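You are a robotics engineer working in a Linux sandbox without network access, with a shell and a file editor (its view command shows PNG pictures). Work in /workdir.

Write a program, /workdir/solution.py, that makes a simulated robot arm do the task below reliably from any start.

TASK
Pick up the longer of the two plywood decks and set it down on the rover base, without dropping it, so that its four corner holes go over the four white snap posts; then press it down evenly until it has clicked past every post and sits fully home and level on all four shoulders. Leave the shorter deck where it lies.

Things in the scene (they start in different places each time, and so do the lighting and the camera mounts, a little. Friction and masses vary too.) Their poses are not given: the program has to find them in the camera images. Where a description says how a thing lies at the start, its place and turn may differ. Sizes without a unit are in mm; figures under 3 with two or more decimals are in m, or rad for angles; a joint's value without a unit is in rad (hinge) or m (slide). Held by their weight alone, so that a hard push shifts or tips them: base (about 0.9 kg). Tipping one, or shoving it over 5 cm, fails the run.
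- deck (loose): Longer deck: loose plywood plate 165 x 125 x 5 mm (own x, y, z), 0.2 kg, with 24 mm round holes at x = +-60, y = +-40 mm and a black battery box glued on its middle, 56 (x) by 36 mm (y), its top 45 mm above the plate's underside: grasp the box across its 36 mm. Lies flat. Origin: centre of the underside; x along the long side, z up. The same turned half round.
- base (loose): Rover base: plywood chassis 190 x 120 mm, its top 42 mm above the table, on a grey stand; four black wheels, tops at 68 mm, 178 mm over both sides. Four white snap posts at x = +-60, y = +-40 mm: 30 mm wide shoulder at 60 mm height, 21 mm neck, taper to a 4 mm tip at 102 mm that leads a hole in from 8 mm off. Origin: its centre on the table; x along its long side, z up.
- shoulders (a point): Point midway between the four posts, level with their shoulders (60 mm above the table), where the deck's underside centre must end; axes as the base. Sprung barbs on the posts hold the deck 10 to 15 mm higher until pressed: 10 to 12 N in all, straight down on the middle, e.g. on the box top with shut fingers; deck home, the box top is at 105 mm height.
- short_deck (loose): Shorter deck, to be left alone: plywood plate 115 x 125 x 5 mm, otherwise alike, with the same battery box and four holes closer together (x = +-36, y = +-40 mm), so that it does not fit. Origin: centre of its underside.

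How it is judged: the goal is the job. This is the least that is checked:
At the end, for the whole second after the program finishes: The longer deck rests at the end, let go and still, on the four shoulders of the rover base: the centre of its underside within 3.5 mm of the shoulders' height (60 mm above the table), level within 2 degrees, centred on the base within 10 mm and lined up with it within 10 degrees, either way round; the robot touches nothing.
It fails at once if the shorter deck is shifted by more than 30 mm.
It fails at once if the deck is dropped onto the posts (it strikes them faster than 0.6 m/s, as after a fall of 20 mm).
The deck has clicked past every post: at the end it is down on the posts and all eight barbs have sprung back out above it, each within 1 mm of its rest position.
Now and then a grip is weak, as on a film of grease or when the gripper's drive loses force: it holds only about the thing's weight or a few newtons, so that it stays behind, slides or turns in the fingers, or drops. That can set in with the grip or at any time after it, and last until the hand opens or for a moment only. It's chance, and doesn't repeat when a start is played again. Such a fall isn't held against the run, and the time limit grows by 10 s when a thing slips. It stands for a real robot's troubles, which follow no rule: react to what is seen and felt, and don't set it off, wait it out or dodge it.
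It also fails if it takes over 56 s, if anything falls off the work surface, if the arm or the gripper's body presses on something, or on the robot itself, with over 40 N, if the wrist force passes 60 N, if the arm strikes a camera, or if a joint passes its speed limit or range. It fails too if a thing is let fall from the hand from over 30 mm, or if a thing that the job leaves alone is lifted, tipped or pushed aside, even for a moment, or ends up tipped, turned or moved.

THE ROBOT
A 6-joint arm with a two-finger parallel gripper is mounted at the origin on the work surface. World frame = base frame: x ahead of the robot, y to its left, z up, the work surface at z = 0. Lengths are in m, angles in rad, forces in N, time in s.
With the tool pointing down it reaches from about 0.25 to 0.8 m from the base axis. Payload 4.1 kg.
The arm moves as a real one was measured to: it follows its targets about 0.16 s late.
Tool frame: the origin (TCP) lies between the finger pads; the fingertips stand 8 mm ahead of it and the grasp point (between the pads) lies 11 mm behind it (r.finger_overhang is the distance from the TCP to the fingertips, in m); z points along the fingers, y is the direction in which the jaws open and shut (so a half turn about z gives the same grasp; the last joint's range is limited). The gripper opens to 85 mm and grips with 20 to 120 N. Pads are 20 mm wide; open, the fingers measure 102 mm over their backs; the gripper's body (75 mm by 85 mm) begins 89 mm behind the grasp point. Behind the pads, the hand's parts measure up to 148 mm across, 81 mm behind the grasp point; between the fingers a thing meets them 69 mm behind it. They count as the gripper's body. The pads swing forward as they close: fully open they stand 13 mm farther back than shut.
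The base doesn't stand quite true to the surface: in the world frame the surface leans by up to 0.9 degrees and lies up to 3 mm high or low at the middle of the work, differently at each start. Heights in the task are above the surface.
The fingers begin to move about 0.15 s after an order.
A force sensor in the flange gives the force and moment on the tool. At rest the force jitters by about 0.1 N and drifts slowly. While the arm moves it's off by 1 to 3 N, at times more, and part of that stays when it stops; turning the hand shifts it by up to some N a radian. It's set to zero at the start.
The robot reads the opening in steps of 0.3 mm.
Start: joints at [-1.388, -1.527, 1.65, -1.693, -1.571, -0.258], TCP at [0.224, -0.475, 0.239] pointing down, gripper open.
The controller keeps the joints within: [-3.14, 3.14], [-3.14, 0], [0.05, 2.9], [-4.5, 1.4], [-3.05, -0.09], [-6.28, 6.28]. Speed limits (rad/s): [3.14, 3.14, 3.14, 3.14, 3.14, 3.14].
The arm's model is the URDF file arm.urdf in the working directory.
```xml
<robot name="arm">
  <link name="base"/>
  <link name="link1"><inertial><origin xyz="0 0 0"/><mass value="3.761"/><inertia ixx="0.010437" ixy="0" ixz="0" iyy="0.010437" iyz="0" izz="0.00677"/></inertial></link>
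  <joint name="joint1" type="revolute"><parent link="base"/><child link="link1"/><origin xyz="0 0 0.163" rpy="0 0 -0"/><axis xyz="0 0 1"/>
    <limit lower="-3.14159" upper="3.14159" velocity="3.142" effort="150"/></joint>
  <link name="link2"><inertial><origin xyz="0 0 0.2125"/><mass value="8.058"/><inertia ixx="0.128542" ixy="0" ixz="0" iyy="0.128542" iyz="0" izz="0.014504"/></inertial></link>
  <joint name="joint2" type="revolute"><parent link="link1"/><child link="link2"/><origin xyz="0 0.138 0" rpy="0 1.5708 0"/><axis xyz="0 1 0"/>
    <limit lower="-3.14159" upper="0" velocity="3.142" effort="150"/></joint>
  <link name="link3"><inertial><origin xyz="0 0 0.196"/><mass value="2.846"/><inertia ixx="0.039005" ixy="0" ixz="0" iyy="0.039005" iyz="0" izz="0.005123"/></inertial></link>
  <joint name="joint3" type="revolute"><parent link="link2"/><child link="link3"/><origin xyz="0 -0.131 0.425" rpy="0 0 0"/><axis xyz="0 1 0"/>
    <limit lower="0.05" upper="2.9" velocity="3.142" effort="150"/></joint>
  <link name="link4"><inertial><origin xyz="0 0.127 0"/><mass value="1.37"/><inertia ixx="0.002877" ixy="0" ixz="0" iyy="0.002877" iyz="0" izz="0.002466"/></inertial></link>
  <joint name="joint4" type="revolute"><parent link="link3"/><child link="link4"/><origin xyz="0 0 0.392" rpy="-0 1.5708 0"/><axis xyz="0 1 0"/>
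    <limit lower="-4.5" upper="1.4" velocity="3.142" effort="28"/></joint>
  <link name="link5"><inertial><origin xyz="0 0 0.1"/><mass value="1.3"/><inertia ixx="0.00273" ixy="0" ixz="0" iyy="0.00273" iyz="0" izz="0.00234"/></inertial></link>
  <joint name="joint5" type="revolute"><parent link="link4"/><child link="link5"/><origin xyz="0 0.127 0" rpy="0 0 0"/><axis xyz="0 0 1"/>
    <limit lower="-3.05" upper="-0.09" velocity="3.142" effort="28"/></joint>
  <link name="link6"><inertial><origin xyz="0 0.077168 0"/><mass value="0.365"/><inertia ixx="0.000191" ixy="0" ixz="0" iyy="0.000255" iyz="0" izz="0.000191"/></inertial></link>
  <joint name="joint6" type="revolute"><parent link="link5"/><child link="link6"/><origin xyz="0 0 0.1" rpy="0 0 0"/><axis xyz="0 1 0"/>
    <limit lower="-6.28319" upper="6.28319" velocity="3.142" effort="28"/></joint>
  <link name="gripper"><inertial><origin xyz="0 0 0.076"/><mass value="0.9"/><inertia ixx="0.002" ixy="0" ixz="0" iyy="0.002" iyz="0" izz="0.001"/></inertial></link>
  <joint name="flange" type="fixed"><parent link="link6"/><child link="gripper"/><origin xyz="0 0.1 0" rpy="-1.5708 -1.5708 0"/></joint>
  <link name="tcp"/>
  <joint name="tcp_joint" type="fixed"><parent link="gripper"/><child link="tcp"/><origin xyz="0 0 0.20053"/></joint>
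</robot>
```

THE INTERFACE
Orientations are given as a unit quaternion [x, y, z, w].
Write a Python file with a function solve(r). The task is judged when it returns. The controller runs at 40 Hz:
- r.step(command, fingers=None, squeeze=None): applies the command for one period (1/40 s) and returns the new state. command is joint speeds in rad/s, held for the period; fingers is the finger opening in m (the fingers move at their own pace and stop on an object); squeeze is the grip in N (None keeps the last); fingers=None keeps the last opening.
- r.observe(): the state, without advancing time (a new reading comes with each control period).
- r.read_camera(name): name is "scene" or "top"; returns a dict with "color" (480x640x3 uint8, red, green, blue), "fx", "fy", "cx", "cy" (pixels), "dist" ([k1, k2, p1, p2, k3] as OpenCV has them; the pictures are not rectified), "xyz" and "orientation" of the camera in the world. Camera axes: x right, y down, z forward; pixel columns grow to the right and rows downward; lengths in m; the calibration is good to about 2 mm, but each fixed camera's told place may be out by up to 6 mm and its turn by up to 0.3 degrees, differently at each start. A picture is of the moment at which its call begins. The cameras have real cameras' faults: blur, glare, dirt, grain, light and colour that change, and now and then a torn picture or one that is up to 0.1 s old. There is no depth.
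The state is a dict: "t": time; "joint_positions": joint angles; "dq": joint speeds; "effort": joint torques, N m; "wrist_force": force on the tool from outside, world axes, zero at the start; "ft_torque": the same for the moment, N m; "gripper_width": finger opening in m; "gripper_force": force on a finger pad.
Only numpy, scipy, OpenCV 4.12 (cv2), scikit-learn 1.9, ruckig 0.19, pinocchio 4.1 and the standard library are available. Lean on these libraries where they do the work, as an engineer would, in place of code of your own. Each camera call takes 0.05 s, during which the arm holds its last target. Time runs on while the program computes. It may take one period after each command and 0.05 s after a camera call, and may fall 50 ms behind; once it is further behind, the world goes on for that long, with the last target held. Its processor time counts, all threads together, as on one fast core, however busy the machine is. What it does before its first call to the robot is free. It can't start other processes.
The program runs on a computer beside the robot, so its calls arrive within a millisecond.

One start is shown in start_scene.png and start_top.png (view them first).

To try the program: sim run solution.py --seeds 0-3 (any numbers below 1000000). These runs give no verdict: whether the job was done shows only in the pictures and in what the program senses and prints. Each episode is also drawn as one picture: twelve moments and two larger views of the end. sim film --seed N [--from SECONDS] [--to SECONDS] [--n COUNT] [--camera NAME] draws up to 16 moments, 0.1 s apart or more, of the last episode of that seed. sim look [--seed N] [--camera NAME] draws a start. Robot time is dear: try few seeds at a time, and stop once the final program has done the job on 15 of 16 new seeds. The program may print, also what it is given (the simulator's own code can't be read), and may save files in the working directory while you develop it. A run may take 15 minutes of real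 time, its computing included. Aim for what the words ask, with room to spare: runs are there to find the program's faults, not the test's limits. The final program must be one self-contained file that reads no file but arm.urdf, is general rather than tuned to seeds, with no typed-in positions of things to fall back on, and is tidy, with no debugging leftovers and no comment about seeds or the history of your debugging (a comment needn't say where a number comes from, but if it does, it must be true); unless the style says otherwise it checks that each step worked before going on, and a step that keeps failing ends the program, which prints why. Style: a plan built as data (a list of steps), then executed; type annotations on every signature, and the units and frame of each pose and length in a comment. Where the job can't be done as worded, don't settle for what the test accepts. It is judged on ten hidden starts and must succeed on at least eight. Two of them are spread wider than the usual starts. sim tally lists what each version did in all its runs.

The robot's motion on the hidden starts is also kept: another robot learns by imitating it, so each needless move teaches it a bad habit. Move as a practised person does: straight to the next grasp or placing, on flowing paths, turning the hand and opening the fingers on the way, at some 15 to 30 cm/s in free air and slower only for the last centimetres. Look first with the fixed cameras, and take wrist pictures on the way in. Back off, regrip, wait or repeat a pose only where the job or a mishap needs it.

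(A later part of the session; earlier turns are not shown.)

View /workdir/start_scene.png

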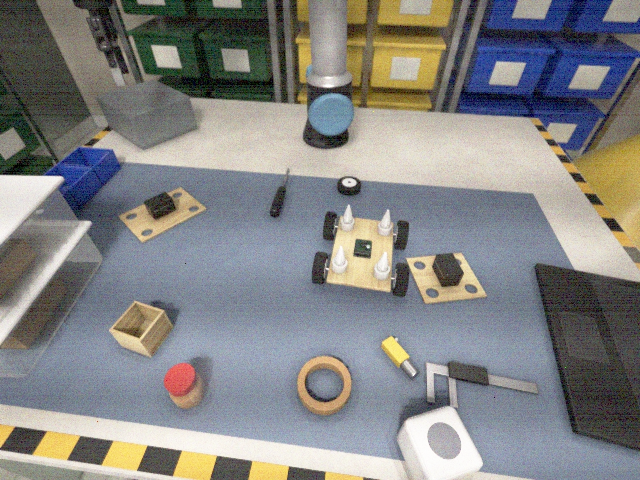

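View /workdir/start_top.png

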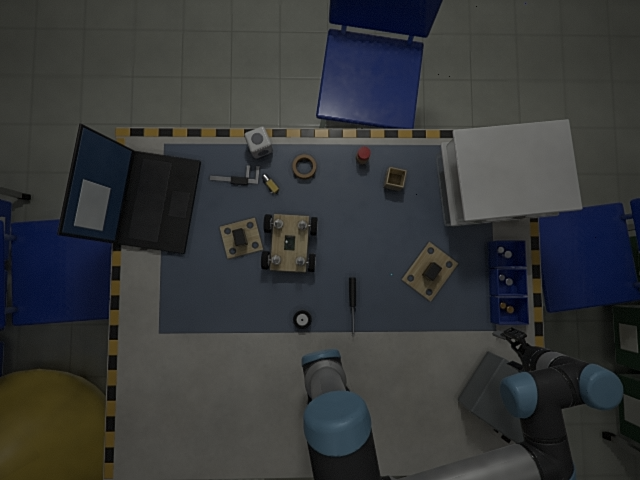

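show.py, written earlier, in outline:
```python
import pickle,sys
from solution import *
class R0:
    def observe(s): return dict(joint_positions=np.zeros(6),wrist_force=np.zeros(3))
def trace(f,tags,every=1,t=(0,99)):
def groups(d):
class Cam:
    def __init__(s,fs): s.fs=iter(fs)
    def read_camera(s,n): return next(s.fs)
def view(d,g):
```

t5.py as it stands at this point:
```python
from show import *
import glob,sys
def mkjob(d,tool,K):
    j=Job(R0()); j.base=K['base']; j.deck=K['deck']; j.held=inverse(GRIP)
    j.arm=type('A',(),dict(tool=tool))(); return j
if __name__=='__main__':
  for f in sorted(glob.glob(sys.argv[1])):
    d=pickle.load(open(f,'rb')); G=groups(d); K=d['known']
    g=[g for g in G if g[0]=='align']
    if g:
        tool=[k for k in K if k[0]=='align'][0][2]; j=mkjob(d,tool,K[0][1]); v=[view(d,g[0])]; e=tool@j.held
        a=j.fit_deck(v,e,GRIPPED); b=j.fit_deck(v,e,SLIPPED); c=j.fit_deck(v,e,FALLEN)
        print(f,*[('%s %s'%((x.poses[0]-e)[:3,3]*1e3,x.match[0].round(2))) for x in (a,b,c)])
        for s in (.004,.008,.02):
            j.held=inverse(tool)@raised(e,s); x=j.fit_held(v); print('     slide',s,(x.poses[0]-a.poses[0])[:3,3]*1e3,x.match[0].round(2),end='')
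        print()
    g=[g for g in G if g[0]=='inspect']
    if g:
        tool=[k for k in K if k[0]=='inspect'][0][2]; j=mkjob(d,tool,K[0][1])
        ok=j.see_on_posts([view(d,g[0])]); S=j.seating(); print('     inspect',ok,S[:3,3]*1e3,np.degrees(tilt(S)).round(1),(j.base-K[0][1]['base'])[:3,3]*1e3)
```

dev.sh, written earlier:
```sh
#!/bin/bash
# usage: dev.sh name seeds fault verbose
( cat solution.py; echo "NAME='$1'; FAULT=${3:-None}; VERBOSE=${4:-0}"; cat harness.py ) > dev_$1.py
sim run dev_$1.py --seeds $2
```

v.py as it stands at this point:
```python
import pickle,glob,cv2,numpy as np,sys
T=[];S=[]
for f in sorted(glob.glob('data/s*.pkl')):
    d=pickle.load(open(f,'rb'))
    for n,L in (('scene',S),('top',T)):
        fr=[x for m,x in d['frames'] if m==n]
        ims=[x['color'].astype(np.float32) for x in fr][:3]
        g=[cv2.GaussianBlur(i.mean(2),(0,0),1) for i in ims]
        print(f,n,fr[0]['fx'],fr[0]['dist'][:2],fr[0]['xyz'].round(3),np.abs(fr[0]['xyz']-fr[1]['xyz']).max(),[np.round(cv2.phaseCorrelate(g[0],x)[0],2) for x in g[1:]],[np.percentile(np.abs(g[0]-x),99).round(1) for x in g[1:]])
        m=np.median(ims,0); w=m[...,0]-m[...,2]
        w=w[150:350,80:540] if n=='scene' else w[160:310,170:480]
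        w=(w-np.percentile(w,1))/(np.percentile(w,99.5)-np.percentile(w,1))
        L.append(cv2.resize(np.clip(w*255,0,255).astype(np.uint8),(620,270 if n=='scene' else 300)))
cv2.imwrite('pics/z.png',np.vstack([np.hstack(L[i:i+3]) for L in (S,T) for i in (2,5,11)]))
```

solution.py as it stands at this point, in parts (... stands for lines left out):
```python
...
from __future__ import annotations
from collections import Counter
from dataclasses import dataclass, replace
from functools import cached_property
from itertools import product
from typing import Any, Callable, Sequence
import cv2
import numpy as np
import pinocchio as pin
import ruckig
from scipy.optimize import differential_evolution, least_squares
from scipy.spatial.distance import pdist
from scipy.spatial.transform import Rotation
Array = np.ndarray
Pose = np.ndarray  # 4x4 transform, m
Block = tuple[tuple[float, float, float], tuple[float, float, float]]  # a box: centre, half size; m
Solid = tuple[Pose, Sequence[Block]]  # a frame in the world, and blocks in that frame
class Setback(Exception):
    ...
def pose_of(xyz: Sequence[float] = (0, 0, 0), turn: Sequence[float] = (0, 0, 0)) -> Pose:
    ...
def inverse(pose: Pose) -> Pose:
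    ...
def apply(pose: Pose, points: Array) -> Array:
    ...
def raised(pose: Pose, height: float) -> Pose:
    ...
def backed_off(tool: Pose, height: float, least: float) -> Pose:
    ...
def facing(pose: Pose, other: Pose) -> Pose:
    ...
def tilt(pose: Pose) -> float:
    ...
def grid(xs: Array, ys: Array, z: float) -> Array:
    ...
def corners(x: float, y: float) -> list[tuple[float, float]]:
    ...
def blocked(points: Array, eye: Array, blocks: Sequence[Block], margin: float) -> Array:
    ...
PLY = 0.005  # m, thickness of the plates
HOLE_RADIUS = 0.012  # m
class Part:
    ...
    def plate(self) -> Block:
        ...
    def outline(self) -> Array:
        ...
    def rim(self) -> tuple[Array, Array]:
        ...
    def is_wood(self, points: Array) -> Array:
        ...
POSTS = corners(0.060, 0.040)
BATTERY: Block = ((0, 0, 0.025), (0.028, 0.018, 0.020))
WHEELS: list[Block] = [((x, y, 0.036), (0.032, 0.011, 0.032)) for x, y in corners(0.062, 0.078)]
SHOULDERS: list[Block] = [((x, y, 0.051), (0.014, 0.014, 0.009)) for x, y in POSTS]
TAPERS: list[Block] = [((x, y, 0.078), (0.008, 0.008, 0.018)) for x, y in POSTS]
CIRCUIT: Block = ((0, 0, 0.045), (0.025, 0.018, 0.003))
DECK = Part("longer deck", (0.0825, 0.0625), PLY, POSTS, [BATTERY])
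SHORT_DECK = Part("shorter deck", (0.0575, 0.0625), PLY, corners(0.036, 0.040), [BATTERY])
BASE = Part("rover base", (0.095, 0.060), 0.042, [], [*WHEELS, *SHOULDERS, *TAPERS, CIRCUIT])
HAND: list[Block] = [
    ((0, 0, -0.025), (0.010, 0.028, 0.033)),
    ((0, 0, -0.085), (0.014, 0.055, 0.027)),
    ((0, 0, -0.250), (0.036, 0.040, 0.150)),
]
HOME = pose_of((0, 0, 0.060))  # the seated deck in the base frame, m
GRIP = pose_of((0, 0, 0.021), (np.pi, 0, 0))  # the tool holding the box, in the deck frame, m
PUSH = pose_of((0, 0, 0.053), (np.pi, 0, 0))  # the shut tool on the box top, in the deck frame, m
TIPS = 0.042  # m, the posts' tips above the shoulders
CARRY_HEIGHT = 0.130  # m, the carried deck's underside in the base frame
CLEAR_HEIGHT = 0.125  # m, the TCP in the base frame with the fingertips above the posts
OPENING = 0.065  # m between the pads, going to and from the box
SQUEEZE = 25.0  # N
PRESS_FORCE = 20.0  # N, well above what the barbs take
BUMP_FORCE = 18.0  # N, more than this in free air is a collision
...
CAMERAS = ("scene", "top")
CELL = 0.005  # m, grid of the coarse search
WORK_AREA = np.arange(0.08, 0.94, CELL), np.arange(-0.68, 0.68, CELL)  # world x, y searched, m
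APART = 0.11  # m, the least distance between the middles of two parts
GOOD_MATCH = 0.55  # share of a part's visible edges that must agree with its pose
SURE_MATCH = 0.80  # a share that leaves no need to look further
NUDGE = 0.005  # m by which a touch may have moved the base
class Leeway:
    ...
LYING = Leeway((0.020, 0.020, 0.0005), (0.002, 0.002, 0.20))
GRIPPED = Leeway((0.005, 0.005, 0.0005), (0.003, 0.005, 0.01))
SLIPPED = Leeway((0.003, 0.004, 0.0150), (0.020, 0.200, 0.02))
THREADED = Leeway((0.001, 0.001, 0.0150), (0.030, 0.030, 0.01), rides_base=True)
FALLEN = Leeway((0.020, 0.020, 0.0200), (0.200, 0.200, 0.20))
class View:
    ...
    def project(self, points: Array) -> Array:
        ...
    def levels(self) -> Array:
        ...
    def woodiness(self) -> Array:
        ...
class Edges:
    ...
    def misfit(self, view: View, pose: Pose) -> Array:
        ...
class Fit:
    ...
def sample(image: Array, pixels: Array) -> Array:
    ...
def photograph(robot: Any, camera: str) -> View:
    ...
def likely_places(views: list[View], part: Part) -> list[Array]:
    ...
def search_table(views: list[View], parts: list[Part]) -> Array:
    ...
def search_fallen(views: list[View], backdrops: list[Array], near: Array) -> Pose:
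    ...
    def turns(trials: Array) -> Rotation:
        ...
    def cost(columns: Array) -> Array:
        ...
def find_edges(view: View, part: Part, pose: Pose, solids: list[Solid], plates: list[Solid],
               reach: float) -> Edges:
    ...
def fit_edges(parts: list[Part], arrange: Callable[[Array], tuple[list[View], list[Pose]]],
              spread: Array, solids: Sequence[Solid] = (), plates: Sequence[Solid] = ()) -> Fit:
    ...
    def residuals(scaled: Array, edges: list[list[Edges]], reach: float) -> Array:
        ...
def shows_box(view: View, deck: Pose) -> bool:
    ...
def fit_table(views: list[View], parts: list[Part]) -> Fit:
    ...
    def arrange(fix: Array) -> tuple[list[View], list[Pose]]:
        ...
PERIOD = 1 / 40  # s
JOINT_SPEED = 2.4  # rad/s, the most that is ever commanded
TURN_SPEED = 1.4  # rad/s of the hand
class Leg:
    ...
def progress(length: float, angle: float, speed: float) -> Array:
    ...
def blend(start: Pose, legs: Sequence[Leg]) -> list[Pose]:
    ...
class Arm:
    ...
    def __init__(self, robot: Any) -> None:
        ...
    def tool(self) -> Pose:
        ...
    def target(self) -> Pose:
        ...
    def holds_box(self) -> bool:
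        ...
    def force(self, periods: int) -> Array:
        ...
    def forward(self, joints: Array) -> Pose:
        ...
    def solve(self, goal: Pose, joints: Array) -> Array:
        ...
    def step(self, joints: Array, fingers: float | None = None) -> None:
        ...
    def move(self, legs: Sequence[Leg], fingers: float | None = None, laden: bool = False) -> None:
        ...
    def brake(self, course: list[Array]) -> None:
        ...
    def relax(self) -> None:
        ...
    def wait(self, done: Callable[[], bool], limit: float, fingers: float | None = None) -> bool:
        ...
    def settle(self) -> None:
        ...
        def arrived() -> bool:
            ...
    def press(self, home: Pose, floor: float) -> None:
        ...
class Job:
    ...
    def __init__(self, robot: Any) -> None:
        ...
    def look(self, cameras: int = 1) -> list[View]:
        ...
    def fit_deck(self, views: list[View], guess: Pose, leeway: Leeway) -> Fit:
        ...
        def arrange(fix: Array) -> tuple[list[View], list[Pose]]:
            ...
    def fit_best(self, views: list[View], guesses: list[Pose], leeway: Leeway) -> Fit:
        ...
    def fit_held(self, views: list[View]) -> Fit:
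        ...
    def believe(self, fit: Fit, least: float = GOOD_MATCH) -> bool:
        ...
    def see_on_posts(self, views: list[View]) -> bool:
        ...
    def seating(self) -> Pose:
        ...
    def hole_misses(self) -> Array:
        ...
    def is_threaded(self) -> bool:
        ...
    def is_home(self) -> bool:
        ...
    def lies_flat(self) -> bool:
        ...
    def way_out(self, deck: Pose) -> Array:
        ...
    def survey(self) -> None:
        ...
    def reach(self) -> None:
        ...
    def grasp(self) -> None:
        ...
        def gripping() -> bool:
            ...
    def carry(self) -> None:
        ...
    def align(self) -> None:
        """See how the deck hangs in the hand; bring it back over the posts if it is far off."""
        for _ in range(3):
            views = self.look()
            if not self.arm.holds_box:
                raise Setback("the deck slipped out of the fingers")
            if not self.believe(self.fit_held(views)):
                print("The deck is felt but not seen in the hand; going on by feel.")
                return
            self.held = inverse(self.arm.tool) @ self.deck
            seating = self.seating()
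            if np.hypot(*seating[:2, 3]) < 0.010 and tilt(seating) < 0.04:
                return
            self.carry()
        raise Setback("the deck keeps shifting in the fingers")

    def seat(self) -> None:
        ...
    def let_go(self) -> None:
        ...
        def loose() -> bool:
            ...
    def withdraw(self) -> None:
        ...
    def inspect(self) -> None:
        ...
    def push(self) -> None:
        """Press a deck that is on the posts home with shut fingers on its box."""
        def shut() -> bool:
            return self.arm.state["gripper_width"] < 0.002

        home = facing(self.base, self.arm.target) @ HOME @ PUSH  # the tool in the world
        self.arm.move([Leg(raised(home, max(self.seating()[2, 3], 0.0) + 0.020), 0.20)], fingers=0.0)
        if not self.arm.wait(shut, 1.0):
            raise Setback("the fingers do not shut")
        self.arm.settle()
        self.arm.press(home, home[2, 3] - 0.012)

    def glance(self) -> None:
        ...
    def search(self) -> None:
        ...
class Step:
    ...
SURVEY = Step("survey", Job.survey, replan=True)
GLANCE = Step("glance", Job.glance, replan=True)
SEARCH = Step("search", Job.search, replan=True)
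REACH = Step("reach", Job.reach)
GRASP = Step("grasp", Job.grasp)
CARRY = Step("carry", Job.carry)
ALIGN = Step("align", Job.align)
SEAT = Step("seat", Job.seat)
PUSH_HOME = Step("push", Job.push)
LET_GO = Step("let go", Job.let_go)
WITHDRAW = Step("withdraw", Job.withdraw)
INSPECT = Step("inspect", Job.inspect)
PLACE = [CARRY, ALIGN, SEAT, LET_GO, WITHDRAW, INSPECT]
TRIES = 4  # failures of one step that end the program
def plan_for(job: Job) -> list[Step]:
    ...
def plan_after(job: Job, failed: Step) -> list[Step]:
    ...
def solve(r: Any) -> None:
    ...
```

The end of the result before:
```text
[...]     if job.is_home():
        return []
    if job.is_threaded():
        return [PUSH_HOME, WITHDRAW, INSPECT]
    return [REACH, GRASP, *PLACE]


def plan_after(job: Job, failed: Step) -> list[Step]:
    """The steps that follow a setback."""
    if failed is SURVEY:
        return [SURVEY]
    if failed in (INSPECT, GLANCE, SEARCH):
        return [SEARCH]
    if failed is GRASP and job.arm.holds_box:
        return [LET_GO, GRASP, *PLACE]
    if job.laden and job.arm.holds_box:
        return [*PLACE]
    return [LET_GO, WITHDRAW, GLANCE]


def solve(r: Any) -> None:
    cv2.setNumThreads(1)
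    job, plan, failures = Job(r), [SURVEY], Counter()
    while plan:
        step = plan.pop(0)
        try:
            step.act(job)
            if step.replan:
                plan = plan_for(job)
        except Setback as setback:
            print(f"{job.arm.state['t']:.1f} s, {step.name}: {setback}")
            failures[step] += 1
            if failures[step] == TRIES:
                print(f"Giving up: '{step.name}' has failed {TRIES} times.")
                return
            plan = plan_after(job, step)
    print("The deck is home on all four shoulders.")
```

```bash
cd /workdir; python - <<'E'
s=open('solution.py').read()
def rep(a,b):
    global s
    assert s.count(a)==1,a
    s=s.replace(a,b)
rep('''        self.arm.move([Leg(raised(home, max(self.seating()[2, 3], 0.0) + 0.020), 0.20)], fingers=0.0)
''','''        height = max(self.seating()[2, 3], 0.0) + 0.020  # m above home
        self.arm.move([Leg(raised(home, height), 0.20)], fingers=0.0)
''')
rep('''            if not self.arm.holds_box:
                raise Setback("the deck slipped out of the fingers")
            if not self.believe(self.fit_held(views)):
''','''            seen = self.arm.holds_box and self.believe(self.fit_held(views))
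            felt = self.arm.holds_box and self.arm.state["gripper_force"] > 0.2
            if not (seen or felt):
                self.laden = False
                raise Setback("the deck slipped out of the fingers")
            if not seen:
''')
open('solution.py','w').write(s)
E
sim run solution.py --seeds 2000-2007 | grep -v '^  printed'
```

```text
seed 2000: ran (12.48 s, 0.23 s of it while the program computed)
  peaks (forces smoothed over 0.04 s; joint_speed as a share of its limit): {'wrist_N': 25.83, 'joint_speed': 0.49}
    The deck is home on all four shoulders.
seed 2001: ran (12.57 s, 0.23 s of it while the program computed)
  peaks (forces smoothed over 0.04 s; joint_speed as a share of its limit): {'wrist_N': 30.18, 'joint_speed': 0.58}
    The deck is home on all four shoulders.
seed 2002: ran (13.08 s, 0.26 s of it while the program computed)
  peaks (forces smoothed over 0.04 s; joint_speed as a share of its limit): {'wrist_N': 25.07, 'joint_speed': 0.28}
    The deck is home on all four shoulders.
seed 2003: ran (12.63 s, 0.23 s of it while the program computed)
  peaks (forces smoothed over 0.04 s; joint_speed as a share of its limit): {'wrist_N': 26.78, 'joint_speed': 0.31}
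    The deck is home on all four shoulders.
seed 2004: ran (11.26 s, 0.21 s of it while the program computed)
  peaks (forces smoothed over 0.04 s; joint_speed as a share of its limit): {'wrist_N': 27.9, 'joint_speed': 0.42}
    The deck is home on all four shoulders.
seed 2005: ran (12.58 s, 0.23 s of it while the program computed)
  peaks (forces smoothed over 0.04 s; joint_speed as a share of its limit): {'wrist_N': 29.25, 'joint_speed': 0.35}
    The deck is home on all four shoulders.
seed 2006: ran (13.07 s, 0.23 s of it while the program computed)
  peaks (forces smoothed over 0.04 s; joint_speed as a share of its limit): {'wrist_N': 24.96, 'joint_speed': 0.24}
    The deck is home on all four shoulders.
seed 2007: ran (11.02 s, 0.22 s of it while the program computed)
  peaks (forces smoothed over 0.04 s; joint_speed as a share of its limit): {'wrist_N': 28.95, 'joint_speed': 0.44}
    The deck is home on all four shoulders.
seed 2000 drawn, picture: /workdir/pics/film_46_2000.png
seed 2001 drawn, picture: /workdir/pics/film_46_2001.png
seed 2002 drawn, picture: /workdir/pics/film_46_2002.png
seed 2003 drawn, picture: /workdir/pics/film_46_2003.png
seed 2004 drawn, picture: /workdir/pics/film_46_2004.png
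seed 2005 drawn, picture: /workdir/pics/film_46_2005.png
seed 2006 drawn, picture: /workdir/pics/film_46_2006.png
seed 2007 drawn, picture: /workdir/pics/film_46_2007.png
8 run
```

```bash
cd /workdir; sim run solution.py --seeds 2008-2015 | grep -v -e '^  printed' -e drawn
python - <<'E'
import cv2,glob,numpy as np
T=[]
for s in range(2000,2016):
    im=cv2.imread(glob.glob(f'pics/film_*_{s}.png')[0])[675:,600:][130:340,110:530]
    im=cv2.resize(im,(500,250),interpolation=cv2.INTER_CUBIC); im=np.clip(im*(125/im.mean()),0,255).astype(np.uint8); cv2.putText(im,str(s),(5,20),0,.6,(0,255,255),2); T.append(im)
cv2.imwrite('pics/z.png',np.vstack([np.hstack(T[i:i+4]) for i in range(0,16,4)]))
E
```

View /workdir/pics/z.png

```text
seed 2008: ran (11.77 s, 0.24 s of it while the program computed)
  peaks (forces smoothed over 0.04 s; joint_speed as a share of its limit): {'wrist_N': 26.22, 'joint_speed': 0.18}
    The deck is home on all four shoulders.
seed 2009: ran (12.64 s, 0.22 s of it while the program computed)
  peaks (forces smoothed over 0.04 s; joint_speed as a share of its limit): {'wrist_N': 26.63, 'joint_speed': 0.27}
    The deck is home on all four shoulders.
seed 2010: ran (12.47 s, 0.22 s of it while the program computed)
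  peaks (forces smoothed over 0.04 s; joint_speed as a share of its limit): {'wrist_N': 29.35, 'joint_speed': 0.35}
    The deck is home on all four shoulders.
seed 2011: ran (12.64 s, 0.22 s of it while the program computed)
  peaks (forces smoothed over 0.04 s; joint_speed as a share of its limit): {'wrist_N': 28.59, 'joint_speed': 0.43}
    The deck is home on all four shoulders.
seed 2012: ran (10.63 s, 0.21 s of it while the program computed)
  peaks (forces smoothed over 0.04 s; joint_speed as a share of its limit): {'wrist_N': 30.76, 'joint_speed': 0.31}
    The deck is home on all four shoulders.
seed 2013: ran (11.07 s, 0.22 s of it while the program computed)
  peaks (forces smoothed over 0.04 s; joint_speed as a share of its limit): {'wrist_N': 27.86, 'joint_speed': 0.52}
    The deck is home on all four shoulders.
seed 2014: ran (17.24 s, 0.22 s of it while the program computed)
  peaks (forces smoothed over 0.04 s; joint_speed as a share of its limit): {'wrist_N': 26.17, 'joint_speed': 0.26}
    11.8 s, inspect: the deck is not seen home on the shoulders
    The deck is home on all four shoulders.
seed 2015: ran (13.18 s, 0.23 s of it while the program computed)
  peaks (forces smoothed over 0.04 s; joint_speed as a share of its limit): {'wrist_N': 27.58, 'joint_speed': 0.34}
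    The deck is home on all four shoulders.
8 run
```

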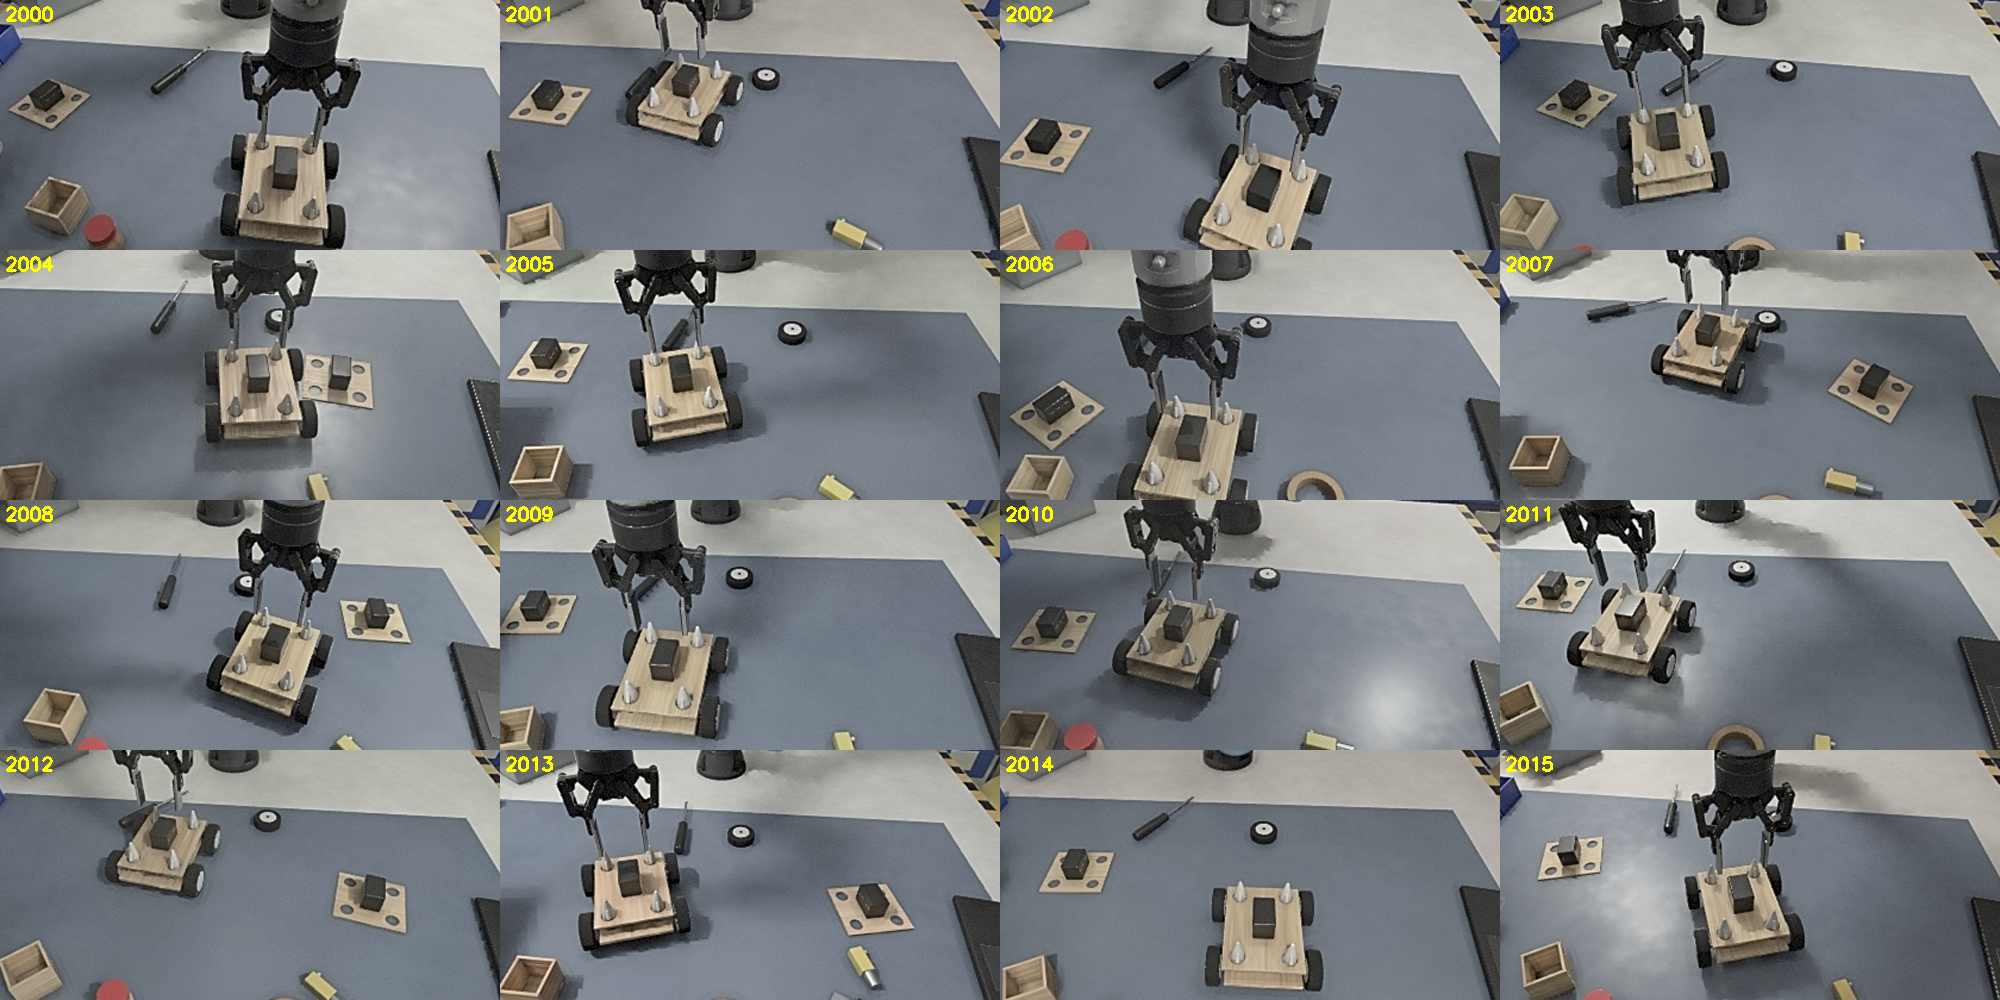

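```bash
cd /workdir; ./dev.sh c 2014 | grep -v drawn; cat > t9.py <<'E'
from show import *
from t5 import mkjob
import glob,sys,solution
for f in sorted(glob.glob(sys.argv[1])):
    d=pickle.load(open(f,'rb')); G=groups(d); K=d['known']
    fit=fit_table([photograph(Cam(g[2]),g[1]) for g in G[:2]],[BASE,DECK,SHORT_DECK])
    for tag in ('inspect','locate','glance'):
      gs=[g for g in G if g[0]==tag]
      if not gs: continue
      g=gs[0]; tool=[k for k in K if k[0]==tag][0][2] if tag!='locate' else d['log'][[l[0] for l in d['log']].index(tag)][2]
      j=mkjob(d,tool,K[0][1]); j.short_deck=fit.poses[2]; v=[view(d,g)]; j.base_doubt=NUDGE
      x=j.fit_best(v,[raised(j.base@HOME,h) for h in (0,.014)],THREADED); ok=j.see_on_posts(v)
      print(f[7:-4].ljust(9),tag.ljust(8),ok,j.is_home(),x.match,j.hole_misses()[:,2]*1e3 if ok else '')
      if 'r_c' in f:
        k=6; im=cv2.resize(np.clip(v[0].wood*1.8+60,0,255).astype(np.uint8),None,fx=k,fy=k,interpolation=cv2.INTER_CUBIC); im=np.dstack([im]*3)
        P=lambda p:tuple(((p+.5)*k-.5).round().astype(int).tolist())
        parts=[DECK,BASE]; solids=[(p,q.blocks) for q,p in zip(parts,x.poses)]+[(tool,HAND)]
        for i in (0,1):
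            e=find_edges(v[0],parts[i],x.poses[i],solids,[(x.poses[1-i],[parts[1-i].plate])],2); print(e.sought,len(e.pixels),(x.poses[i]-j.base)[:3,3]*1e3)
            for p,n,mm,w in zip(e.pixels,e.normals,e.misfit(v[0],x.poses[i])/e.weights,e.weights):
                cv2.circle(im,P(p),2,(0,0,255) if w<1 else (255,0,0) if i else (0,160,0),-1); cv2.line(im,P(p),P(p-5*mm*n),(0,255,255))
        c=j.base[:3,3]+[0,0,.06]
        cv2.imwrite('pics/z.png',np.hstack([cv2.getRectSubPix(im,(700,760),tuple(map(float,P(v[0].project(c))))),tile(d,g,[],c,6,(700,760))]))
E
python t9.py 'data/r_*'
```

View /workdir/pics/z.png

```text
seed 2014: ran (17.28 s, 0.26 s of it while the program computed)
  peaks (forces smoothed over 0.04 s; joint_speed as a share of its limit): {'wrist_N': 25.97, 'joint_speed': 0.26}
  printed:
    survey    0.00 +0.56 F[0 0 0] base [658.1  98.5  -0.8] deck [515.2 393.1   1.8] out [0. 0. 0.]
    carry     5.13 +2.30 F[2.  2.2 7. ]
    align     7.43 +0.35 F[0.6 0.7 0.6] seating [-1.  -4.4 70.1] [0.  0.  0.2] match [(86, 100)]
    seat      7.78 +2.92 F[ 7.4  0.7 27.2] seating [ 0.4  0.  -0.5] [-0.  -0.2  0. ] Fend [-7.1 -0.4 27.2]
    inspect  11.71 +0.30 F[0.5 0.3 0.6] seating [ 0.3 -0.6  6.2] [ 0.8 -0.1 -0.2] match [(93, 96)]
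    11.9 s, inspect: the deck is not seen home on the shoulders
    search   12.01 +3.97 F[2.2 3.7 1.8] seating [ 0.8 -0.6  4.1] [ 0.6 -1.7 -0.2] match [(98, 98)]
    The deck is home on all four shoulders.
    data/r_c_57292.pkl
1 run
a_52465   inspect  True True [0.97 0.88] [1.73 2.71 1.69 0.71]
a_55636   inspect  True True [1.   0.92] [ 0.58  0.46 -0.4  -0.28]
a_56159   inspect  True True [1.   0.96] [2.06 1.81 0.88 1.13]
a_56159   locate   True True [1.   0.96] [1.3  1.64 0.94 0.6 ]
b_54133   inspect  True True [1.   0.96] [ 1.47  1.06 -0.1   0.31]
b_54728   inspect  True True [0.95 0.96] [2.46 2.63 1.92 1.76]
b_55559   inspect  True True [0.95 1.  ] [2.04 1.45 0.67 1.25]
b_55866   inspect  True True [0.96 0.96] [1.48 0.61 1.16 2.03]
b_55962   inspect  True True [1. 1.] [ 2.01  0.62 -0.11  1.28]
b_56082   inspect  True True [1.   0.96] [2.22 2.14 1.18 1.25]
b_56909   inspect  True True [0.94 0.96] [0.8  1.65 3.23 2.38]
b_57371   inspect  True True [0.92 0.88] [0.56 0.77 1.24 1.02]
c_57292   inspect  True False [0.93 0.96] [7.02 6.69 5.79 6.13]
61 57 [ 0.31 -1.11 66.4 ]
24 24 [0. 0. 0.]
f0_55433  inspect  True True [1.   0.88] [1.97 1.97 0.43 0.43]
f0_55433  locate   False False [0.   0.72] 
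f1_55462  inspect  True True [0.98 0.92] [2.28 1.99 1.28 1.56]
f1_55462  locate   False False [0.   0.88] 
f2_52688  inspect  True True [0.87 0.96] [3.73 4.47 3.99 3.26]
f2_52688  locate   False False [0.   0.96] 
f3_55460  inspect  True True [0.98 0.84] [ 1.33  1.09 -0.07  0.17]
f3_55460  locate   False False [0.17 0.84] 
f4_55166  inspect  True True [1.   0.96] [0.89 1.25 0.95 0.6 ]
f5_53592  inspect  True True [1.   0.92] [0.63 1.03 1.26 0.86]
f5_53592  locate   True False [0.96 1.  ] [14.6  15.51 16.46 15.55]
f6_54293  inspect  True True [0.96 0.96] [ 1.8   1.17 -0.05  0.58]
f6_54293  locate   False False [0.   0.96] 
m_57545   inspect  True True [1.   0.96] [-0.05  1.07  1.52  0.4 ]
w_55032   inspect  True True [1.   0.88] [3.39 3.55 2.27 2.1 ]
w_56483   inspect  True True [0.82 0.8 ] [1.9  1.84 1.49 1.55]
```

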